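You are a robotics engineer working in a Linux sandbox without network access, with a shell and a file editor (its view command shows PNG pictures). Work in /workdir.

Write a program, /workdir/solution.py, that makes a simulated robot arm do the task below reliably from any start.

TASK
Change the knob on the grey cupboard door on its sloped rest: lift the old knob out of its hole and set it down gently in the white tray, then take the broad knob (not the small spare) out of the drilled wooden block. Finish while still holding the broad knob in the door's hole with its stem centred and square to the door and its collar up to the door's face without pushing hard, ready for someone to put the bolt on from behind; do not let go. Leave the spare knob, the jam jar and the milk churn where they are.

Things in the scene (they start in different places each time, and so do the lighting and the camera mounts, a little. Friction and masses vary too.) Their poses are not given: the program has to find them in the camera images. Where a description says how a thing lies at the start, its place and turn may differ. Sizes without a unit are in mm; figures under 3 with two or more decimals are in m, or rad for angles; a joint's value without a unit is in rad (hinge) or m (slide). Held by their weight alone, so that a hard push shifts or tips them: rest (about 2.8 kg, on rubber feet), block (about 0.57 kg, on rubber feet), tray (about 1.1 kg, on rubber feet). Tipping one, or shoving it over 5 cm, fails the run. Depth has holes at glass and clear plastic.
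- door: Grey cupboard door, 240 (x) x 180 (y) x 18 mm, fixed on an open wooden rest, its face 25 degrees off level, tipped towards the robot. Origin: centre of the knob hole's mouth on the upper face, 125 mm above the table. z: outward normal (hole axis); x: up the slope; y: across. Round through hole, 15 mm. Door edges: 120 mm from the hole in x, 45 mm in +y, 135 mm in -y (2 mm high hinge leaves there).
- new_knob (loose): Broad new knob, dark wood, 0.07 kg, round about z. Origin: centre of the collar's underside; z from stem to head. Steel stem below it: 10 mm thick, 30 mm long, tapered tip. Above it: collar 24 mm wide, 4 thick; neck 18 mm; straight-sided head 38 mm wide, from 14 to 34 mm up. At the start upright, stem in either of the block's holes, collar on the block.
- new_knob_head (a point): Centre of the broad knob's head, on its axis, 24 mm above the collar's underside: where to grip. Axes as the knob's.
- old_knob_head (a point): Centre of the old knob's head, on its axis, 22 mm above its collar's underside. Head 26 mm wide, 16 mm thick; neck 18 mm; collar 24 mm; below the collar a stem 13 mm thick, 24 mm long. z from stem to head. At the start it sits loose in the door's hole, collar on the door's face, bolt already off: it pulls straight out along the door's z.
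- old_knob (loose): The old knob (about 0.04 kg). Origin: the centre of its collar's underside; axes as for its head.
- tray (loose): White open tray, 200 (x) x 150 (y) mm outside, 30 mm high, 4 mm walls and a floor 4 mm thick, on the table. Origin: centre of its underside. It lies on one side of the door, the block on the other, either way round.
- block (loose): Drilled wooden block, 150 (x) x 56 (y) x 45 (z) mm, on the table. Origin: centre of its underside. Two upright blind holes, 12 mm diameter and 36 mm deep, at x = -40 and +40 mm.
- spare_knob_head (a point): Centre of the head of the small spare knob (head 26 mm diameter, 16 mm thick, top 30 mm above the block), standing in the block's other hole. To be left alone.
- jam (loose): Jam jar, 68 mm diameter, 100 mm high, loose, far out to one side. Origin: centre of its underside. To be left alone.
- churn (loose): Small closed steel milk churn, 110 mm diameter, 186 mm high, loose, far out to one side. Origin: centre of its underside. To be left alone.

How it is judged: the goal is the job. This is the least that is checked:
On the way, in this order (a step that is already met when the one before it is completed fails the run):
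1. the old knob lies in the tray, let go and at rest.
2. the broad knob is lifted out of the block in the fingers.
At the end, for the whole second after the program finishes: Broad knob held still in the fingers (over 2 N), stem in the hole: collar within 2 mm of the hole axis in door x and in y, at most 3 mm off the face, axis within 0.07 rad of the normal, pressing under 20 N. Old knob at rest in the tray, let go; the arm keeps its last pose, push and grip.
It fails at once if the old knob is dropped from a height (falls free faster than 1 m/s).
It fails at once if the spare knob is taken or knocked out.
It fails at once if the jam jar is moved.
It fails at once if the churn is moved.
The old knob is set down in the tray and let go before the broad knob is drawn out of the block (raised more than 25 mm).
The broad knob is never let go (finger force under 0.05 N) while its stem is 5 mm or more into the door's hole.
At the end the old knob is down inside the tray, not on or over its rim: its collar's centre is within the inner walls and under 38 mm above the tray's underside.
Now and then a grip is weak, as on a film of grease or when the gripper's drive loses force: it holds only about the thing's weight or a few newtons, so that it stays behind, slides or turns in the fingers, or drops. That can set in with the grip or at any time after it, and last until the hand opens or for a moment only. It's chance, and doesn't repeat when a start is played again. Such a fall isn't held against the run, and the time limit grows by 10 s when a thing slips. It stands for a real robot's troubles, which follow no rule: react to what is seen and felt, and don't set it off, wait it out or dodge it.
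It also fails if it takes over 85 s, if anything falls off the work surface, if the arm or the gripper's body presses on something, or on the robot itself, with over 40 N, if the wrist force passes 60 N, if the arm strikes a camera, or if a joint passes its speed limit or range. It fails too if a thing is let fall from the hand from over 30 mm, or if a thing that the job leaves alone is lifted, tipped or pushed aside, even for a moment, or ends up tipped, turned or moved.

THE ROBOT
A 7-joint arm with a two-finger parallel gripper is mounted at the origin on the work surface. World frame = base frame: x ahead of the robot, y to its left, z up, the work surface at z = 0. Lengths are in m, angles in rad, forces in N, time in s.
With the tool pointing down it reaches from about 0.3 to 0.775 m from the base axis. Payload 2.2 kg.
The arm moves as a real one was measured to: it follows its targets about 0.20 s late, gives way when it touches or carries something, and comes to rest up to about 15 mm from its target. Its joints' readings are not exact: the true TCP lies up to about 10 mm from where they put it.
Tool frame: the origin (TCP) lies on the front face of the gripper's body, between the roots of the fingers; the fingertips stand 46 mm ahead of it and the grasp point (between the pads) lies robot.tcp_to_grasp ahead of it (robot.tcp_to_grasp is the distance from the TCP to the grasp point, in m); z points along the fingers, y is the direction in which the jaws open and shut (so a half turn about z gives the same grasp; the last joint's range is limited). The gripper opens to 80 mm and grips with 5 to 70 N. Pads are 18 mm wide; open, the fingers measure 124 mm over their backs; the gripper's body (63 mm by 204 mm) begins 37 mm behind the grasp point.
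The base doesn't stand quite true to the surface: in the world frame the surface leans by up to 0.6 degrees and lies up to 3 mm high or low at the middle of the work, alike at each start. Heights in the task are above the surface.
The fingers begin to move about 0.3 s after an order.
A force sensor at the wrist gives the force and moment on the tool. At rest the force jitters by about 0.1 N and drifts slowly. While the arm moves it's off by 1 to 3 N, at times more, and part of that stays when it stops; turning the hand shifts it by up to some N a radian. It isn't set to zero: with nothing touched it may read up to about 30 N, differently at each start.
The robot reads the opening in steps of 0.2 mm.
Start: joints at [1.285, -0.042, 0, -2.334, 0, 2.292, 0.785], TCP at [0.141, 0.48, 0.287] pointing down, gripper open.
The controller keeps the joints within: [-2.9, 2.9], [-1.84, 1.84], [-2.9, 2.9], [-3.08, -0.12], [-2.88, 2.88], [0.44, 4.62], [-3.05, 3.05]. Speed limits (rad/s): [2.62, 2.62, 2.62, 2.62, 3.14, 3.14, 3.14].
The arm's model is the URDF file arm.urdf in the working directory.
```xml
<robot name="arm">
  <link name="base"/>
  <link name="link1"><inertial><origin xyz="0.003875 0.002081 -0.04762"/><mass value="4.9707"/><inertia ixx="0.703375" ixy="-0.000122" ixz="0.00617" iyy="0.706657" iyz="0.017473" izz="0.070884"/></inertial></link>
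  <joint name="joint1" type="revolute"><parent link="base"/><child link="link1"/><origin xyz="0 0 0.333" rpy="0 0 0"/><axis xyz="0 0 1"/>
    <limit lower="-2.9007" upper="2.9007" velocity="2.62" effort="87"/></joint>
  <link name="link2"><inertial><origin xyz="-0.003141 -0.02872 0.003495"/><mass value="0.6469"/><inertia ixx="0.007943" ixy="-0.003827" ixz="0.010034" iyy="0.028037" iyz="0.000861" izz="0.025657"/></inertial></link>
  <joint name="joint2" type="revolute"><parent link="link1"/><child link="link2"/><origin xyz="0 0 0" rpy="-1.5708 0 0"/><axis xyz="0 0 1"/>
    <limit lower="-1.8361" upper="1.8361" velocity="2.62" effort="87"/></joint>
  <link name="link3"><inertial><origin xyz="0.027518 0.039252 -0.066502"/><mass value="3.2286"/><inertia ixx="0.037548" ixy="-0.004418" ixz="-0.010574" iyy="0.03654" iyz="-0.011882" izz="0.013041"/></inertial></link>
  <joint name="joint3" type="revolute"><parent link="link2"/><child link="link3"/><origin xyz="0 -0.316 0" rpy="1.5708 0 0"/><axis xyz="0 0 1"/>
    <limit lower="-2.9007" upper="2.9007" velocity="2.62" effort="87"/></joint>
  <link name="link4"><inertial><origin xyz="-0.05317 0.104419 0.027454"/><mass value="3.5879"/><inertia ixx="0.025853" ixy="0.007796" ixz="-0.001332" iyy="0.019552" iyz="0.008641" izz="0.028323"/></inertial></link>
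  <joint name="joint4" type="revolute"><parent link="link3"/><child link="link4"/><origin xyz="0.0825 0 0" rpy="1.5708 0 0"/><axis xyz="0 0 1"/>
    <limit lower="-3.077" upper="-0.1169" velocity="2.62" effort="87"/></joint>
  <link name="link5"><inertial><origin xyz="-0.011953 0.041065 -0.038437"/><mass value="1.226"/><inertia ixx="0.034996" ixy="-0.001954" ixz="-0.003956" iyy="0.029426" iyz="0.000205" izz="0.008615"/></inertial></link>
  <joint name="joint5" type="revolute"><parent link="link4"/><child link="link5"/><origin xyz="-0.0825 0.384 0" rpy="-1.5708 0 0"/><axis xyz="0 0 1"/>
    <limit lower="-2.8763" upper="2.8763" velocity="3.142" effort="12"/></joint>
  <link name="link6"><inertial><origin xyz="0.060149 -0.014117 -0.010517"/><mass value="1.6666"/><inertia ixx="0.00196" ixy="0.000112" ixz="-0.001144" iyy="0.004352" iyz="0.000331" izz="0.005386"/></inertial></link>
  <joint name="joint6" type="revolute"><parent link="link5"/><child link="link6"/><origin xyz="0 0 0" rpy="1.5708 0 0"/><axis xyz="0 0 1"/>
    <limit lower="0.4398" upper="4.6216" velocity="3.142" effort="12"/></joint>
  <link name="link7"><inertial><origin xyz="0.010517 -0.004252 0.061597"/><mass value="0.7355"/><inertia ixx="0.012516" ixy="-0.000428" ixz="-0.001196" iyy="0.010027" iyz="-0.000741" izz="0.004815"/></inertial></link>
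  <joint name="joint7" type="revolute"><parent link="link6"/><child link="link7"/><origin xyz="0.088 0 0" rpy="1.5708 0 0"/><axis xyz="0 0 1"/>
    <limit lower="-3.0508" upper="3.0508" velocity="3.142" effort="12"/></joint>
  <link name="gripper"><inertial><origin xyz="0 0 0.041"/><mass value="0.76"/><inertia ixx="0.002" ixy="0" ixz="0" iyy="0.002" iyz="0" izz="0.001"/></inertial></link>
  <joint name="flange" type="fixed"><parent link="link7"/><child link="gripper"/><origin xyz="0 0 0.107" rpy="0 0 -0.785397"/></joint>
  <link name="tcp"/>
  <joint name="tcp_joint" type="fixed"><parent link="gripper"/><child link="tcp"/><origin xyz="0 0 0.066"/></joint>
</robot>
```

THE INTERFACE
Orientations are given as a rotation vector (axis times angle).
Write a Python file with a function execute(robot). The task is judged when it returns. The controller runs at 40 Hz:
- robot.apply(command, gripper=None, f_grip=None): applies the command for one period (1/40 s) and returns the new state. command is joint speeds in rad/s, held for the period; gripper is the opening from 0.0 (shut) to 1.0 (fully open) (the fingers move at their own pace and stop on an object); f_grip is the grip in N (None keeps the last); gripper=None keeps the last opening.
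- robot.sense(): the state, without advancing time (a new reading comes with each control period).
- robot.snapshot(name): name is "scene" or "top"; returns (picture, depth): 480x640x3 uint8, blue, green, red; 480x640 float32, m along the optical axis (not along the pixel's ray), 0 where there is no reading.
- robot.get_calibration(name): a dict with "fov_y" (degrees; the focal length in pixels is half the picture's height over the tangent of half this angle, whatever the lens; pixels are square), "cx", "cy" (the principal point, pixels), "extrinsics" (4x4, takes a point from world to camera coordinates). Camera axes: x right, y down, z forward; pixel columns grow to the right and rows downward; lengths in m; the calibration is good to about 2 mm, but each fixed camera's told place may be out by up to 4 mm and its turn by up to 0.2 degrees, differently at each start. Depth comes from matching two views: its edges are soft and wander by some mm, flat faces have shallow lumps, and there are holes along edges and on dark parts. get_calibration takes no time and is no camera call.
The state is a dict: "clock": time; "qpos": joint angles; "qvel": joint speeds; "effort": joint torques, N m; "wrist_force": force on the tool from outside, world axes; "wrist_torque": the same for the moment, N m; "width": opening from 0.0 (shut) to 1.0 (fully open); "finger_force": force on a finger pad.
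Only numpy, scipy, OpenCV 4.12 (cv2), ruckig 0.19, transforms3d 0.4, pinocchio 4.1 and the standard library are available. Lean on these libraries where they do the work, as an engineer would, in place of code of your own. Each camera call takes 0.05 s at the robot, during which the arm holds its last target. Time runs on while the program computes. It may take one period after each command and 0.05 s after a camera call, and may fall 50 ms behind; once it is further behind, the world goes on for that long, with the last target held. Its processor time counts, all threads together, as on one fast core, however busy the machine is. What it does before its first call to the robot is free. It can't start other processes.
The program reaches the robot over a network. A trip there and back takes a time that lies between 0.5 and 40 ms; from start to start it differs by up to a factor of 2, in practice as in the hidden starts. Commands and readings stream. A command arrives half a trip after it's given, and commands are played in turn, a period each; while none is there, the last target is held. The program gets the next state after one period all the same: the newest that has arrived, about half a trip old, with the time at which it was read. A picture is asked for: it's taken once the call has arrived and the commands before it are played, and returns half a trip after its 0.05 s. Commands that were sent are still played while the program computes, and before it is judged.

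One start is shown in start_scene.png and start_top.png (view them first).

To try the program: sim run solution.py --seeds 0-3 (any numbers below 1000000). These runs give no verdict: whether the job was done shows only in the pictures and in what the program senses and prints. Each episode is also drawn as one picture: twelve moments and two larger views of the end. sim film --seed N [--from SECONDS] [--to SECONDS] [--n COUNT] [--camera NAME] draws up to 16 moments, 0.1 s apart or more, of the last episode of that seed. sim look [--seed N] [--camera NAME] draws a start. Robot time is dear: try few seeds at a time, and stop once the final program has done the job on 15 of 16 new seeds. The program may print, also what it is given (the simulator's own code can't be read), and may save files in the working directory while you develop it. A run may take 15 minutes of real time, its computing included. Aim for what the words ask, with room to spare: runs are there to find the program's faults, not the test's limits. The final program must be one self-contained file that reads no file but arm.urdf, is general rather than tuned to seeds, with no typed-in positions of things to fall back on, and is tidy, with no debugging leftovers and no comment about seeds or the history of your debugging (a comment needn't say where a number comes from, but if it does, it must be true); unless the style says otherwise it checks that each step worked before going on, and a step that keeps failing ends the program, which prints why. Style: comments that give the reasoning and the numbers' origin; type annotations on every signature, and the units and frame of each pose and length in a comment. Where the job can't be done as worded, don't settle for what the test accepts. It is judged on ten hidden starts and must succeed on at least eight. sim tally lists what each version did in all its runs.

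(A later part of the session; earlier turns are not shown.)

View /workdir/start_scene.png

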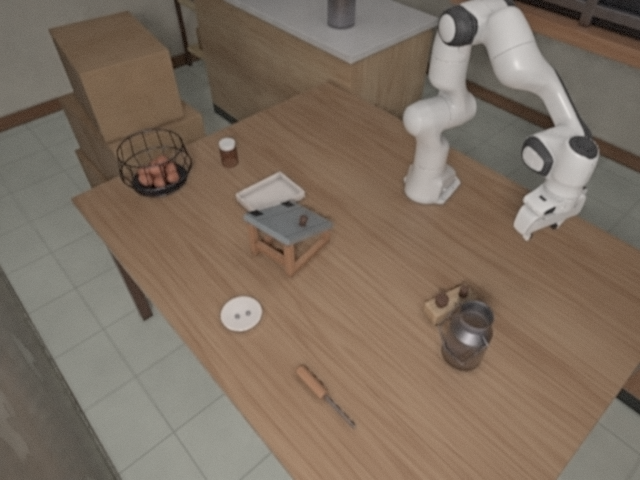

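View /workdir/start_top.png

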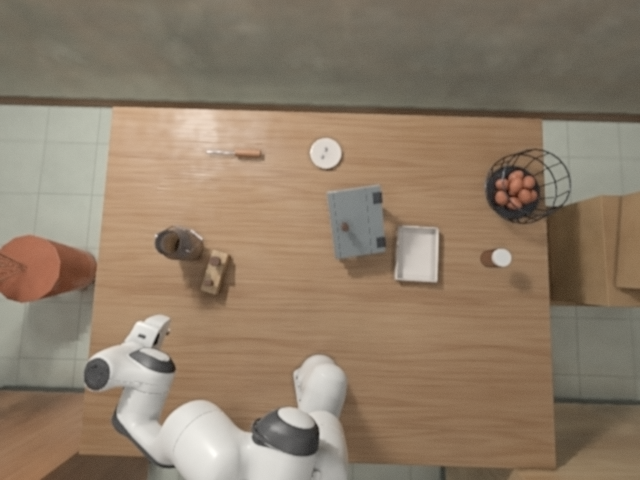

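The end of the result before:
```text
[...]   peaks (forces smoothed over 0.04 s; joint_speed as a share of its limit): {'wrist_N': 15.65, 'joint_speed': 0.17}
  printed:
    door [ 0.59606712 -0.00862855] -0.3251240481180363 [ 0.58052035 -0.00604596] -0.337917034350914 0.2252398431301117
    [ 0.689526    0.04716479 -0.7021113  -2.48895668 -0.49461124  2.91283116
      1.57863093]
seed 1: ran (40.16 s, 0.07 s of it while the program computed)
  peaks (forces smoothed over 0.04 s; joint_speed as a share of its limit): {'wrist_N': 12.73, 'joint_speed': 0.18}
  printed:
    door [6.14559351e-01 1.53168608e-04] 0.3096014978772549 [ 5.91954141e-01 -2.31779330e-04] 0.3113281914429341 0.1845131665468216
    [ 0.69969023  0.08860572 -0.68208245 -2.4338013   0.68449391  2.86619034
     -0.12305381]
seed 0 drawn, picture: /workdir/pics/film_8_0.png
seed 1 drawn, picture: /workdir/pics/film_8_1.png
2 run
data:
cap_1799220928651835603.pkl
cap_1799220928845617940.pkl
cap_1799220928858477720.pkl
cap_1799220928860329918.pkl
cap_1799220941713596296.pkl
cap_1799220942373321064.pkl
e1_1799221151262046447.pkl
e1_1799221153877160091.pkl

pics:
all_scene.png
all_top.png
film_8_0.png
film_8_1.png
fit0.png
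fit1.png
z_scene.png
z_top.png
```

```bash
cd /workdir; cat > pl.py <<'E'
import numpy as np,cv2
COL=[(0,0,220),(0,150,0),(220,0,0),(0,160,200),(200,0,200),(160,160,0),(0,0,0)]
def plot(fn,t,panels,tags=None,W=1900,H=230):
    im=np.full((H*len(panels)+20,W,3),255,np.uint8); X=60+(t-t[0])/(t[-1]-t[0])*(W-70)
    for i,(nm,Y,*lim) in enumerate(panels):
        Y=np.array(Y,float).reshape(len(t),-1); a,b=lim if lim else (np.nanmin(Y),np.nanmax(Y)+1e-9)
        f=lambda y:i*H+H-8-(np.clip(y,a,b)-a)/(b-a)*(H-16)
        st=10**np.floor(np.log10((b-a)/3)); st*=1 if (b-a)/st<9 else 2 if (b-a)/st<18 else 5
        for g in np.arange(np.ceil(a/st),b/st+1e-9)*st:
            cv2.line(im,(60,int(f(g))),(W,int(f(g))),(225,)*3 if abs(g)>1e-12 else (150,)*3); cv2.putText(im,'%.3g'%g,(2,int(f(g))+4),0,.4,(0,0,0))
        for s in range(int(t[0])+1,int(t[-1])+1):
            x=int(np.interp(s,t,X)); cv2.line(im,(x,i*H+8),(x,i*H+H-8),(235,)*3)
            if i==0: cv2.putText(im,str(s),(x-6,im.shape[0]-5),0,.35,(0,0,0))
        for k in range(Y.shape[1]): cv2.polylines(im,[(np.c_[X,f(np.nan_to_num(Y[:,k]))]*16).astype(np.int32)],False,COL[k%7],1,cv2.LINE_AA,4)
        cv2.putText(im,nm,(70,i*H+20),0,.55,(0,0,0))
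    if tags:
        n=0
        for k in range(len(t)):
            if k==0 or tags[k]!=tags[k-1]:
                n+=1; cv2.line(im,(int(X[k]),0),(int(X[k]),im.shape[0]-20),(200,170,170)); cv2.putText(im,tags[k],(int(X[k])+2,36+12*(n%4)),0,.4,(120,0,0))
    cv2.imwrite(fn,im)
import pinocchio as pin
m=pin.buildModelFromUrdf('arm.urdf'); d=m.createData(); fid=m.getFrameId('tcp')
G=pin.SE3(np.eye(3),np.array([0,0,.0374]))
def fk(q):
    pin.framesForwardKinematics(m,d,q); return d.oMf[fid]*G
def jac(q):
    T=fk(q); J=G.inverse().action@pin.computeFrameJacobian(m,d,q,fid,pin.LOCAL); return np.vstack([T.rotation@J[:3],T.rotation@J[3:]])
E
cat > a1.py <<'E'
from pl import *
import pickle,glob
for i,f in enumerate(sorted(glob.glob('data/e1_*'))):
    L,D=pickle.load(open(f,'rb')); D=pin.SE3(D); A=lambda k:np.array([l[k] for l in L]); R=D.rotation
    t=A('clock'); p=np.array([D.actInv(fk(q).translation) for q in A('qpos')])*1e3; pc=np.array([D.actInv(fk(q).translation) for q in A('qc')])*1e3
    F=(A('wrist_force')-L[170]['wrist_force'])@R; M=(A('wrist_torque')-L[170]['wrist_torque'])@R
    g=np.array([pin.computeGeneralizedGravity(m,d,q).copy() for q in A('qpos')])
    plot('pics/e1_%d.png'%i,t,[('pos,cmd',np.c_[p,pc],-25,40),('cmd-pos',pc-p,-15,15),('qc-q mrad',(A('qc')-A('qpos'))*1e3,-25,25),('eff-g',A('effort')-g,-5,5),('F',F,-8,14),('M',M,-1,1),('width,ff',np.c_[A('width')*80,A('finger_force'),[80*(l['g'] or 0) for l in L]])],list(A('tag')),H=210)
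    print(F[150:178].std(0),M[150:178].std(0),np.unique(np.diff(t).round(3),return_counts=True))
E
python a1.py
```

View /workdir/pics/e1_0.png

View /workdir/pics/e1_1.png

View /workdir/pics/film_8_0.png

```text
[0.07486885 0.08374244 0.07093219] [0.00449342 0.00347744 0.00428472] (array([0.025]), array([1523]))
[0.0709211  0.08872202 0.09372001] [0.00420245 0.00426583 0.00436105] (array([0.025]), array([1542]))
```

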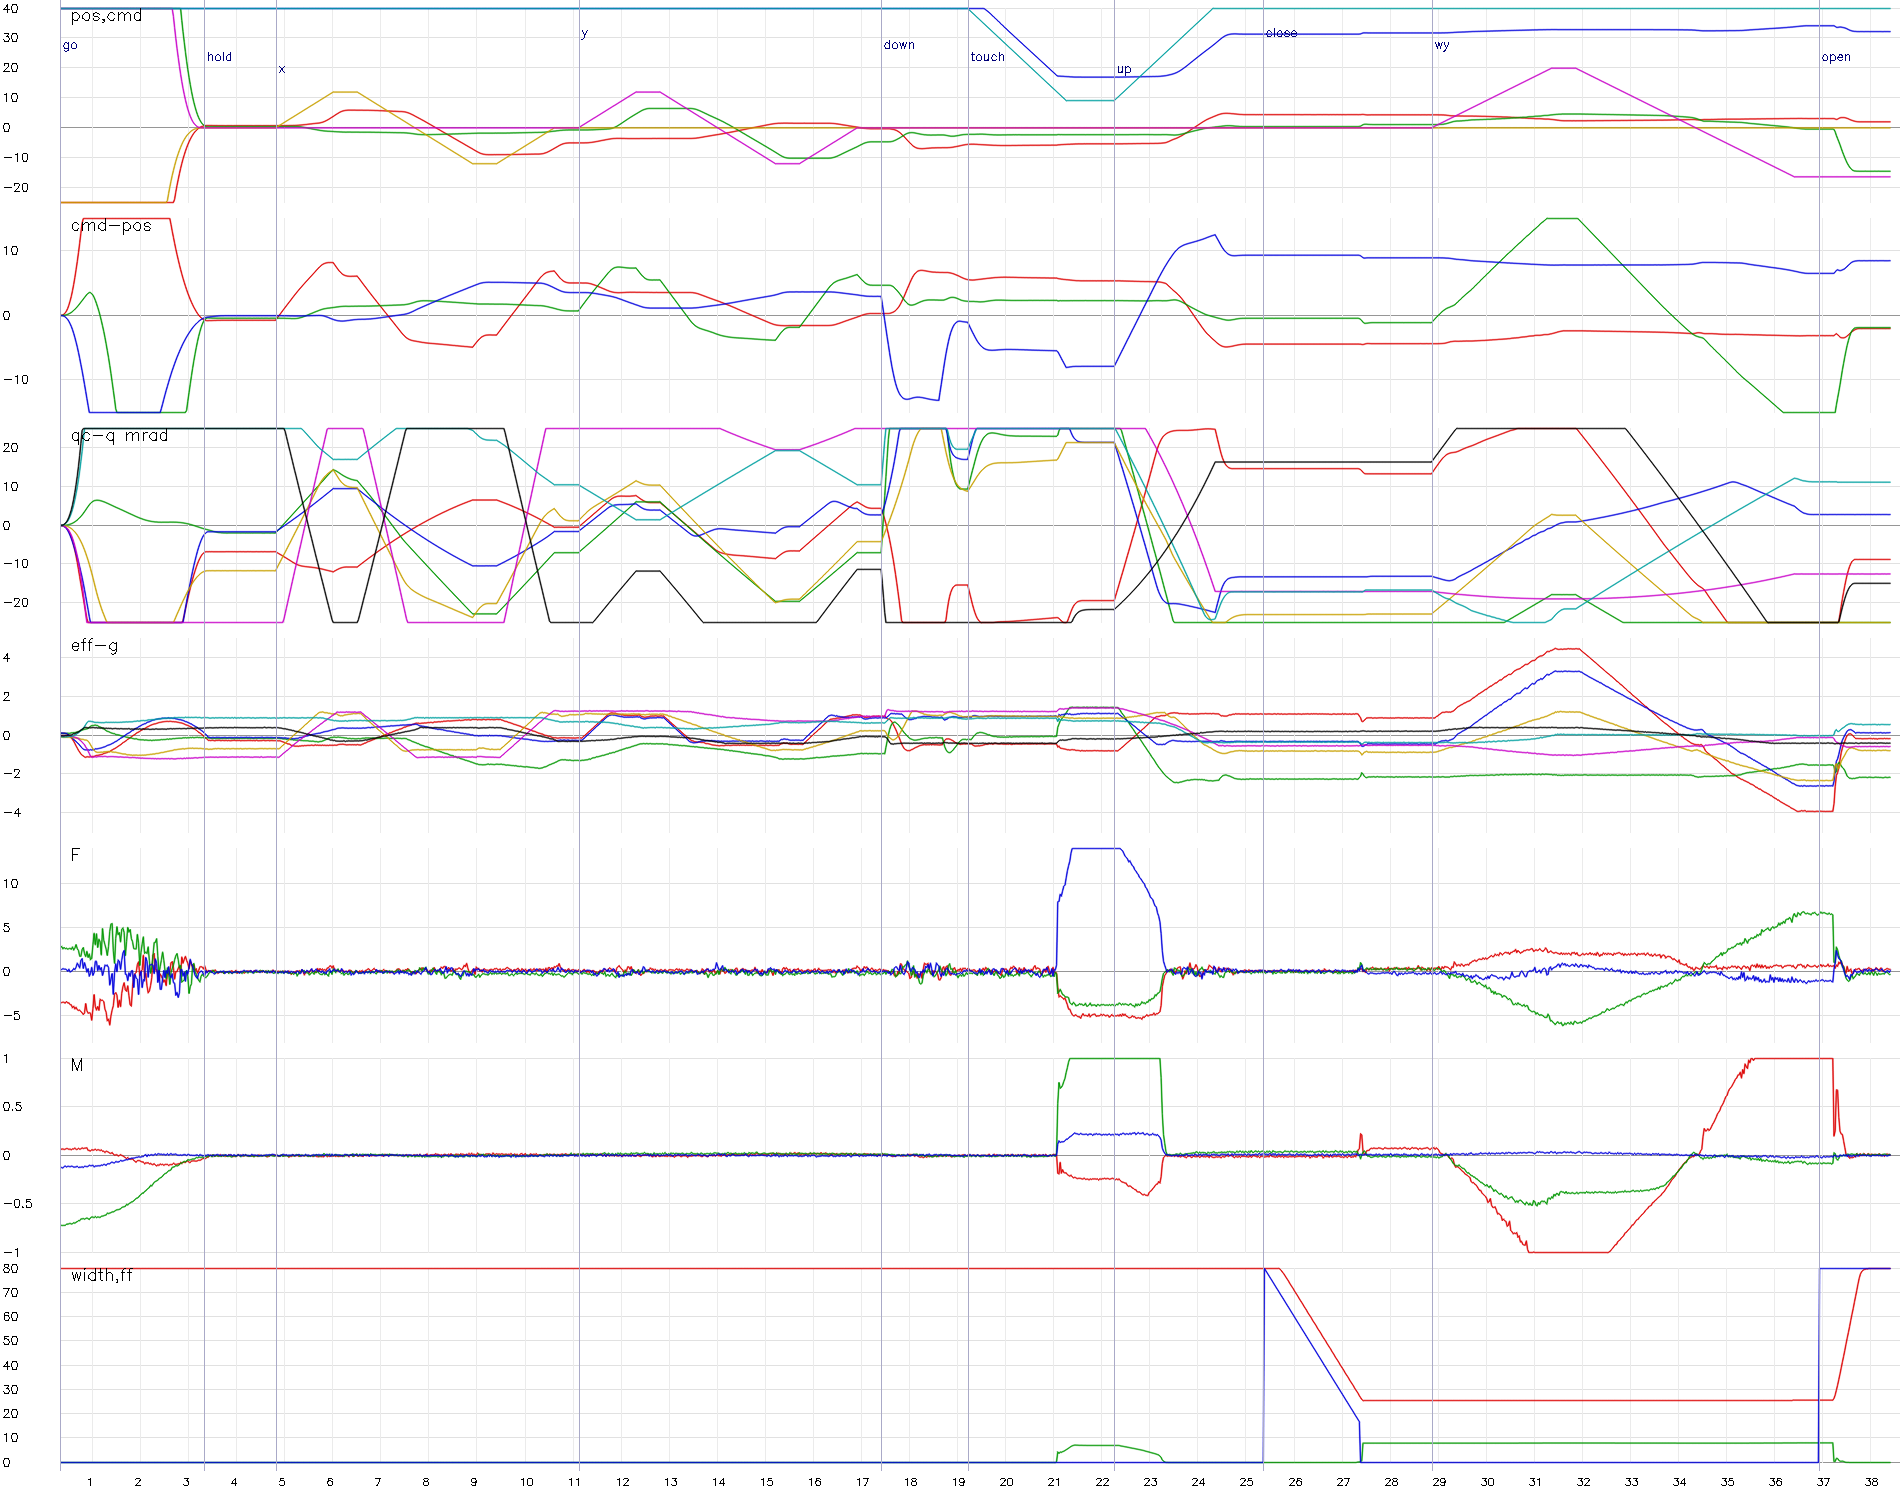

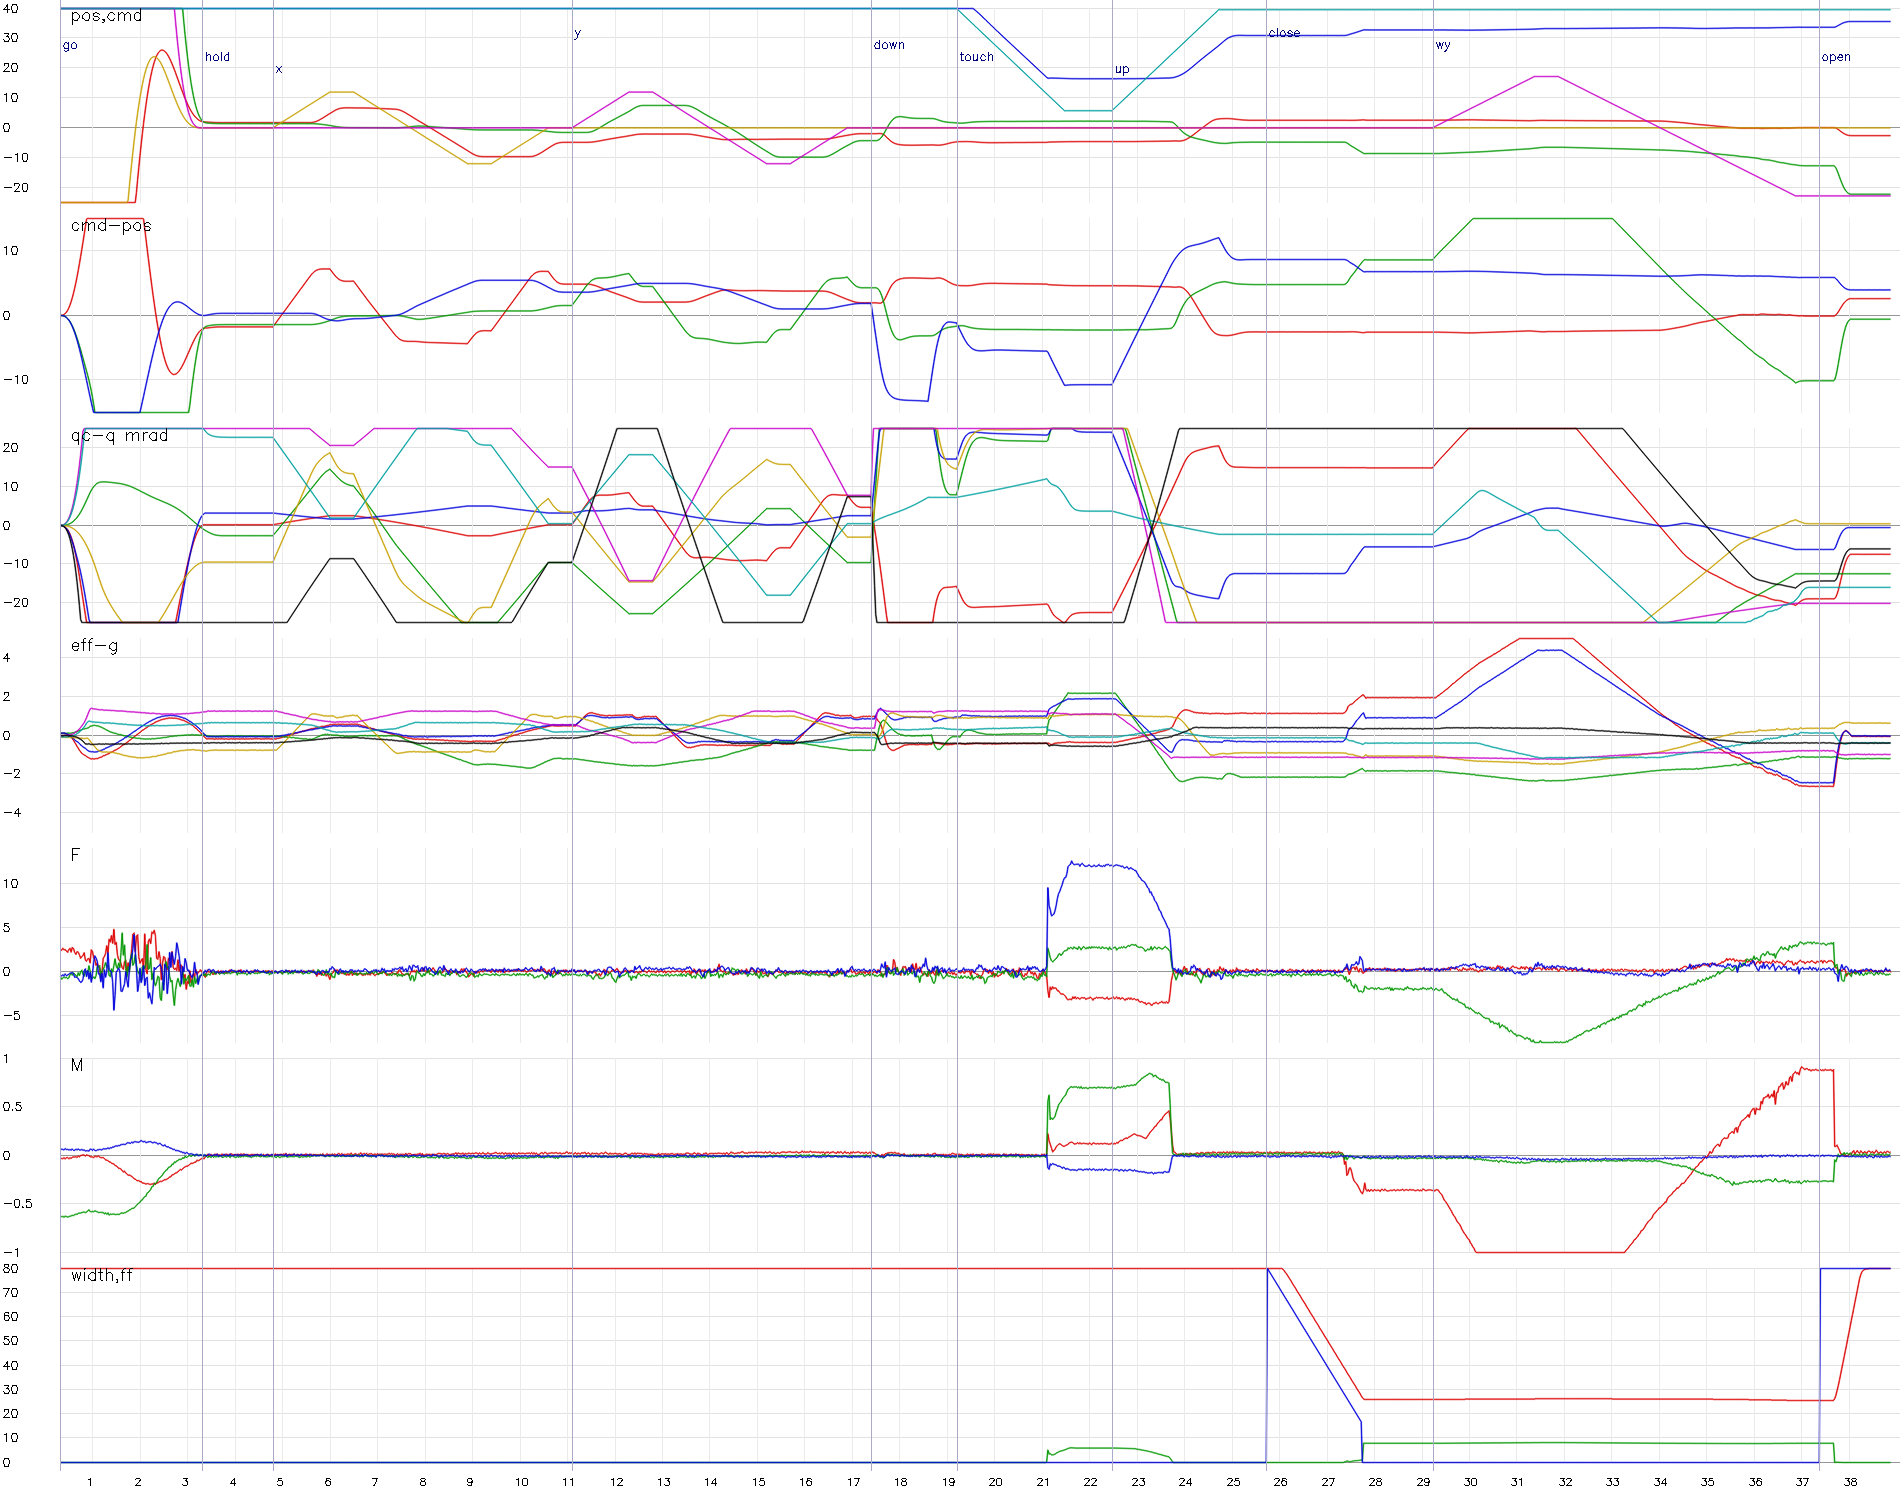

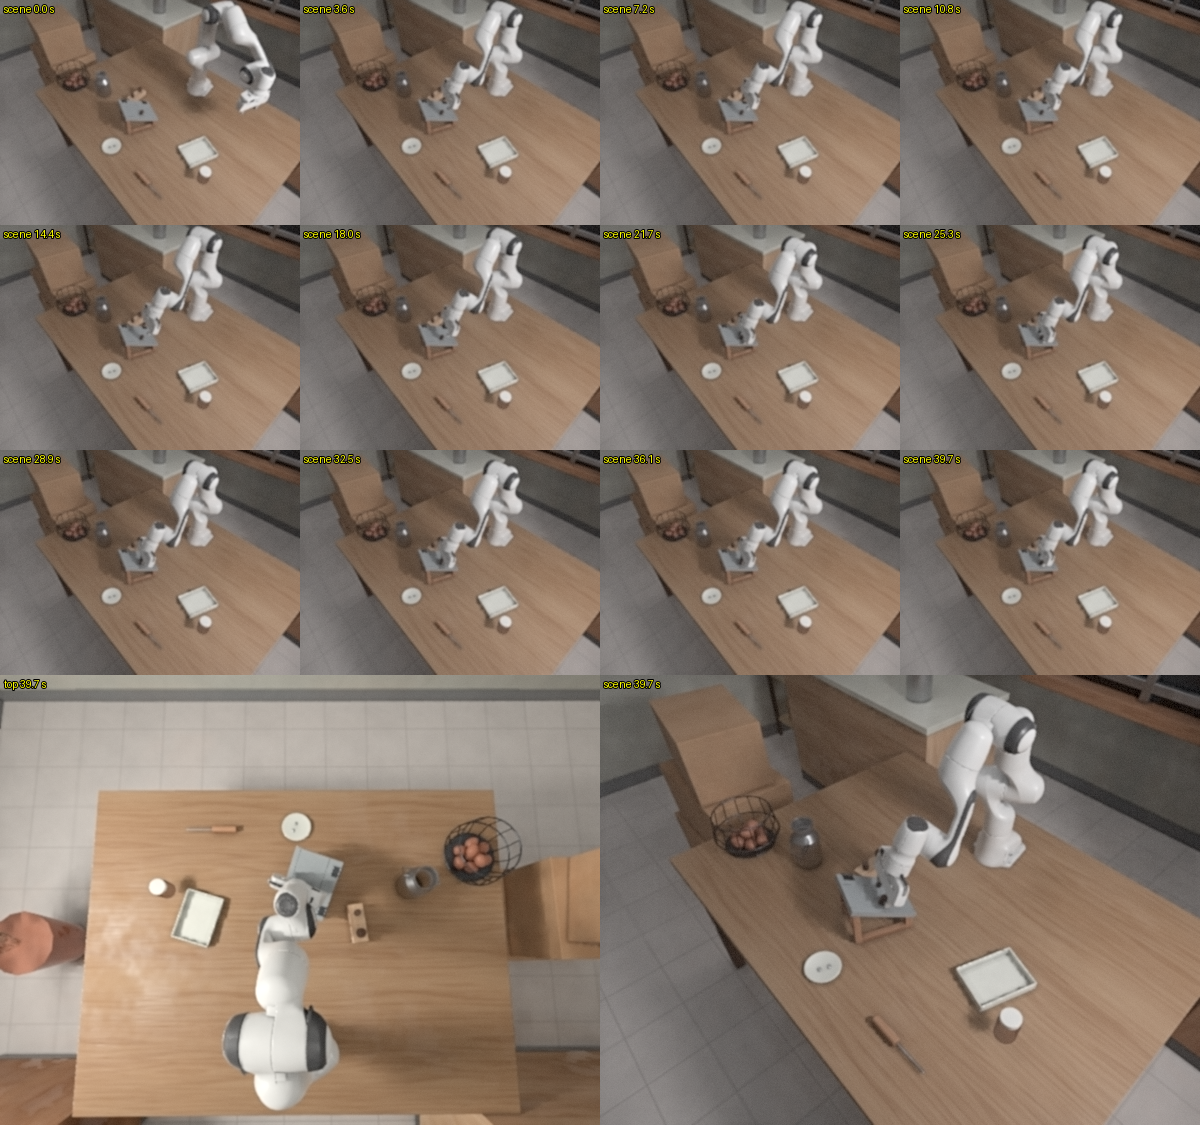

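```bash
cd /workdir; cat > a2.py <<'E'
from pl import *
import pickle,glob
np.set_printoptions(precision=3,suppress=True,linewidth=170)
for i,f in enumerate(sorted(glob.glob('data/e1_*'))):
    L,D=pickle.load(open(f,'rb')); A=lambda k:np.array([l[k] for l in L])
    q=A('qpos');qc=A('qc');v=A('qvel');g=np.array([pin.computeGeneralizedGravity(m,d,x).copy() for x in q]); tau=A('effort')-g
    best=None
    for off in (0,-.066,-.1034,):
     Js=[]
     for x in q:
        J=jac(x); r=fk(x).rotation[:,2]*(off-.0374 if off>-.1 else -.1034-.107); J[:3]+=np.cross(J[3:].T,r).T; Js.append(J)
     Js=np.array(Js); Kt=np.einsum('nij,nik->njk',Js[:,:3],Js[:,:3]); Kr=np.einsum('nij,nik->njk',Js[:,3:],Js[:,3:])
     for lag in (0,1,1.5,2,2.5,3,4,5):
        n=np.arange(len(q)); e=np.array([np.interp(n-lag,n,qc[:,j]) for j in range(7)]).T-q
        cols=[]
        for x in (e,-v):
            cols+=[np.einsum('njk,nk->nj',Kt,x),np.einsum('njk,nk->nj',Kr,x)]+[x*np.eye(7)[j] for j in range(7)]
        cols+=[np.ones_like(e)*np.eye(7)[j] for j in range(7)]
        X=np.stack(cols,-1).reshape(-1,len(cols)); c=np.linalg.lstsq(X,tau.ravel(),rcond=None)[0]; r=(X@c-tau.ravel()).std()
        print(off,lag,round(r,4),end=' | ')
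        if best is None or r<best[0]: best=(r,off,lag,c,(X@c).reshape(-1,7))
    print('\n',best[:3],'\n',best[3][:9],'\n',best[3][9:18],'\n',best[3][18:])
    free=np.arange(len(q))<800
    for j in range(7): print(j,[ (np.median(tau[free&(s*v[:,j]>.006)&(s*v[:,j]<.08),j]).round(2), np.median(tau[free&(s*v[:,j]>.12),j]).round(2)) for s in(1,-1)])
    sl=slice(180,860)
    plot('pics/e1_%d.png'%i,A('clock')[sl],[('j%d tau, v*20, fit'%j,np.c_[tau[sl,j],np.clip(v[sl,j]*20,-2,2),best[4][sl,j]]) for j in range(7)],H=200)
    # lever
    F=A('wrist_force')-L[170]['wrist_force'];M=A('wrist_torque')-L[170]['wrist_torque']; k=[n for n in range(len(L)) if L[n]['tag']=='wy']
    Fl=np.array([fk(q[n]).rotation.T@F[n] for n in k]);Ml=np.array([fk(q[n]).rotation.T@M[n] for n in k])
    print('r',np.linalg.lstsq(np.vstack([-pin.skew(x) for x in Fl]),Ml.ravel(),rcond=None)[0]*1e3)
E
python a2.py 2>&1 | grep -v -i warn
```

View /workdir/pics/e1_0.png

```text
  return _methods._mean(a, axis=axis, dtype=dtype,
  ret = ret.dtype.type(ret / rcount)
0 0 0.1344 | 0 1 0.0962 | 0 1.5 0.08 | 0 2 0.0661 | 0 2.5 0.0575 | 0 3 0.0548 | 0 4 0.0663 | 0 5 0.0867 | -0.066 0 0.1303 | -0.066 1 0.0852 | -0.066 1.5 0.0641 | -0.066 2 0.0435 | -0.066 2.5 0.0278 | -0.066 3 0.023 | -0.066 4 0.0472 | -0.066 5 0.076 | -0.1034 0 0.165 | -0.1034 1 0.1305 | -0.1034 1.5 0.1177 | -0.1034 2 0.1084 | -0.1034 2.5 0.1042 | -0.1034 3 0.1048 | -0.1034 4 0.1163 | -0.1034 5 0.1337 | 
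 (np.float64(0.02301060327639151), -0.066, 3) 
 [398.328  15.706  40.2    30.076  49.986  25.483  35.035  25.003   9.892] 
 [35.621  2.01   4.883  7.544  5.87   6.374  3.475  2.325  1.185] 
 [ 0.23   0.028  0.197 -0.203 -0.034 -0.049 -0.08 ]
0 [(np.float64(1.04), np.float64(nan)), (np.float64(-0.5), np.float64(-0.3))]
1 [(np.float64(-0.09), np.float64(-0.13)), (np.float64(nan), np.float64(nan))]
2 [(np.float64(0.98), np.float64(0.95)), (np.float64(-0.29), np.float64(0.48))]
3 [(np.float64(1.06), np.float64(nan)), (np.float64(-0.74), np.float64(nan))]
4 [(np.float64(1.25), np.float64(1.24)), (np.float64(-1.12), np.float64(-1.17))]
5 [(np.float64(0.91), np.float64(0.82)), (np.float64(nan), np.float64(nan))]
6 [(np.float64(0.4), np.float64(0.34)), (np.float64(-0.4), np.float64(-0.4))]
r [  0.202  16.252 229.722]
0 0 0.1244 | 0 1 0.0888 | 0 1.5 0.0766 | 0 2 0.0694 | 0 2.5 0.0678 | 0 3 0.0716 | 0 4 0.0876 | 0 5 0.107 | -0.066 0 0.1396 | -0.066 1 0.0883 | -0.066 1.5 0.0654 | -0.066 2 0.0435 | -0.066 2.5 0.0271 | -0.066 3 0.0222 | -0.066 4 0.0467 | -0.066 5 0.0748 | -0.1034 0 0.2281 | -0.1034 1 0.182 | -0.1034 1.5 0.163 | -0.1034 2 0.1462 | -0.1034 2.5 0.1342 | -0.1034 3 0.1256 | -0.1034 4 0.1214 | -0.1034 5 0.1286 | 
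 (np.float64(0.02217490242214925), -0.066, 3) 
 [397.725  15.432  39.818  29.999  49.787  25.546  34.957  24.368   9.892] 
 [36.127  1.998  4.582  7.47   5.644  6.031  3.534  2.213  1.205] 
 [ 0.233  0.049  0.189 -0.211 -0.023 -0.066 -0.08 ]
0 [(np.float64(1.04), np.float64(nan)), (np.float64(-0.49), np.float64(0.11))]
1 [(np.float64(0.04), np.float64(-0.0)), (np.float64(nan), np.float64(nan))]
2 [(np.float64(0.99), np.float64(0.93)), (np.float64(-0.12), np.float64(0.35))]
3 [(np.float64(0.98), np.float64(nan)), (np.float64(-0.85), np.float64(nan))]
4 [(np.float64(1.25), np.float64(1.23)), (np.float64(nan), np.float64(nan))]
5 [(np.float64(0.66), np.float64(0.54)), (np.float64(nan), np.float64(nan))]
6 [(np.float64(0.4), np.float64(nan)), (np.float64(-0.4), np.float64(-0.42))]
r [  3.011 -56.936 220.907]
```

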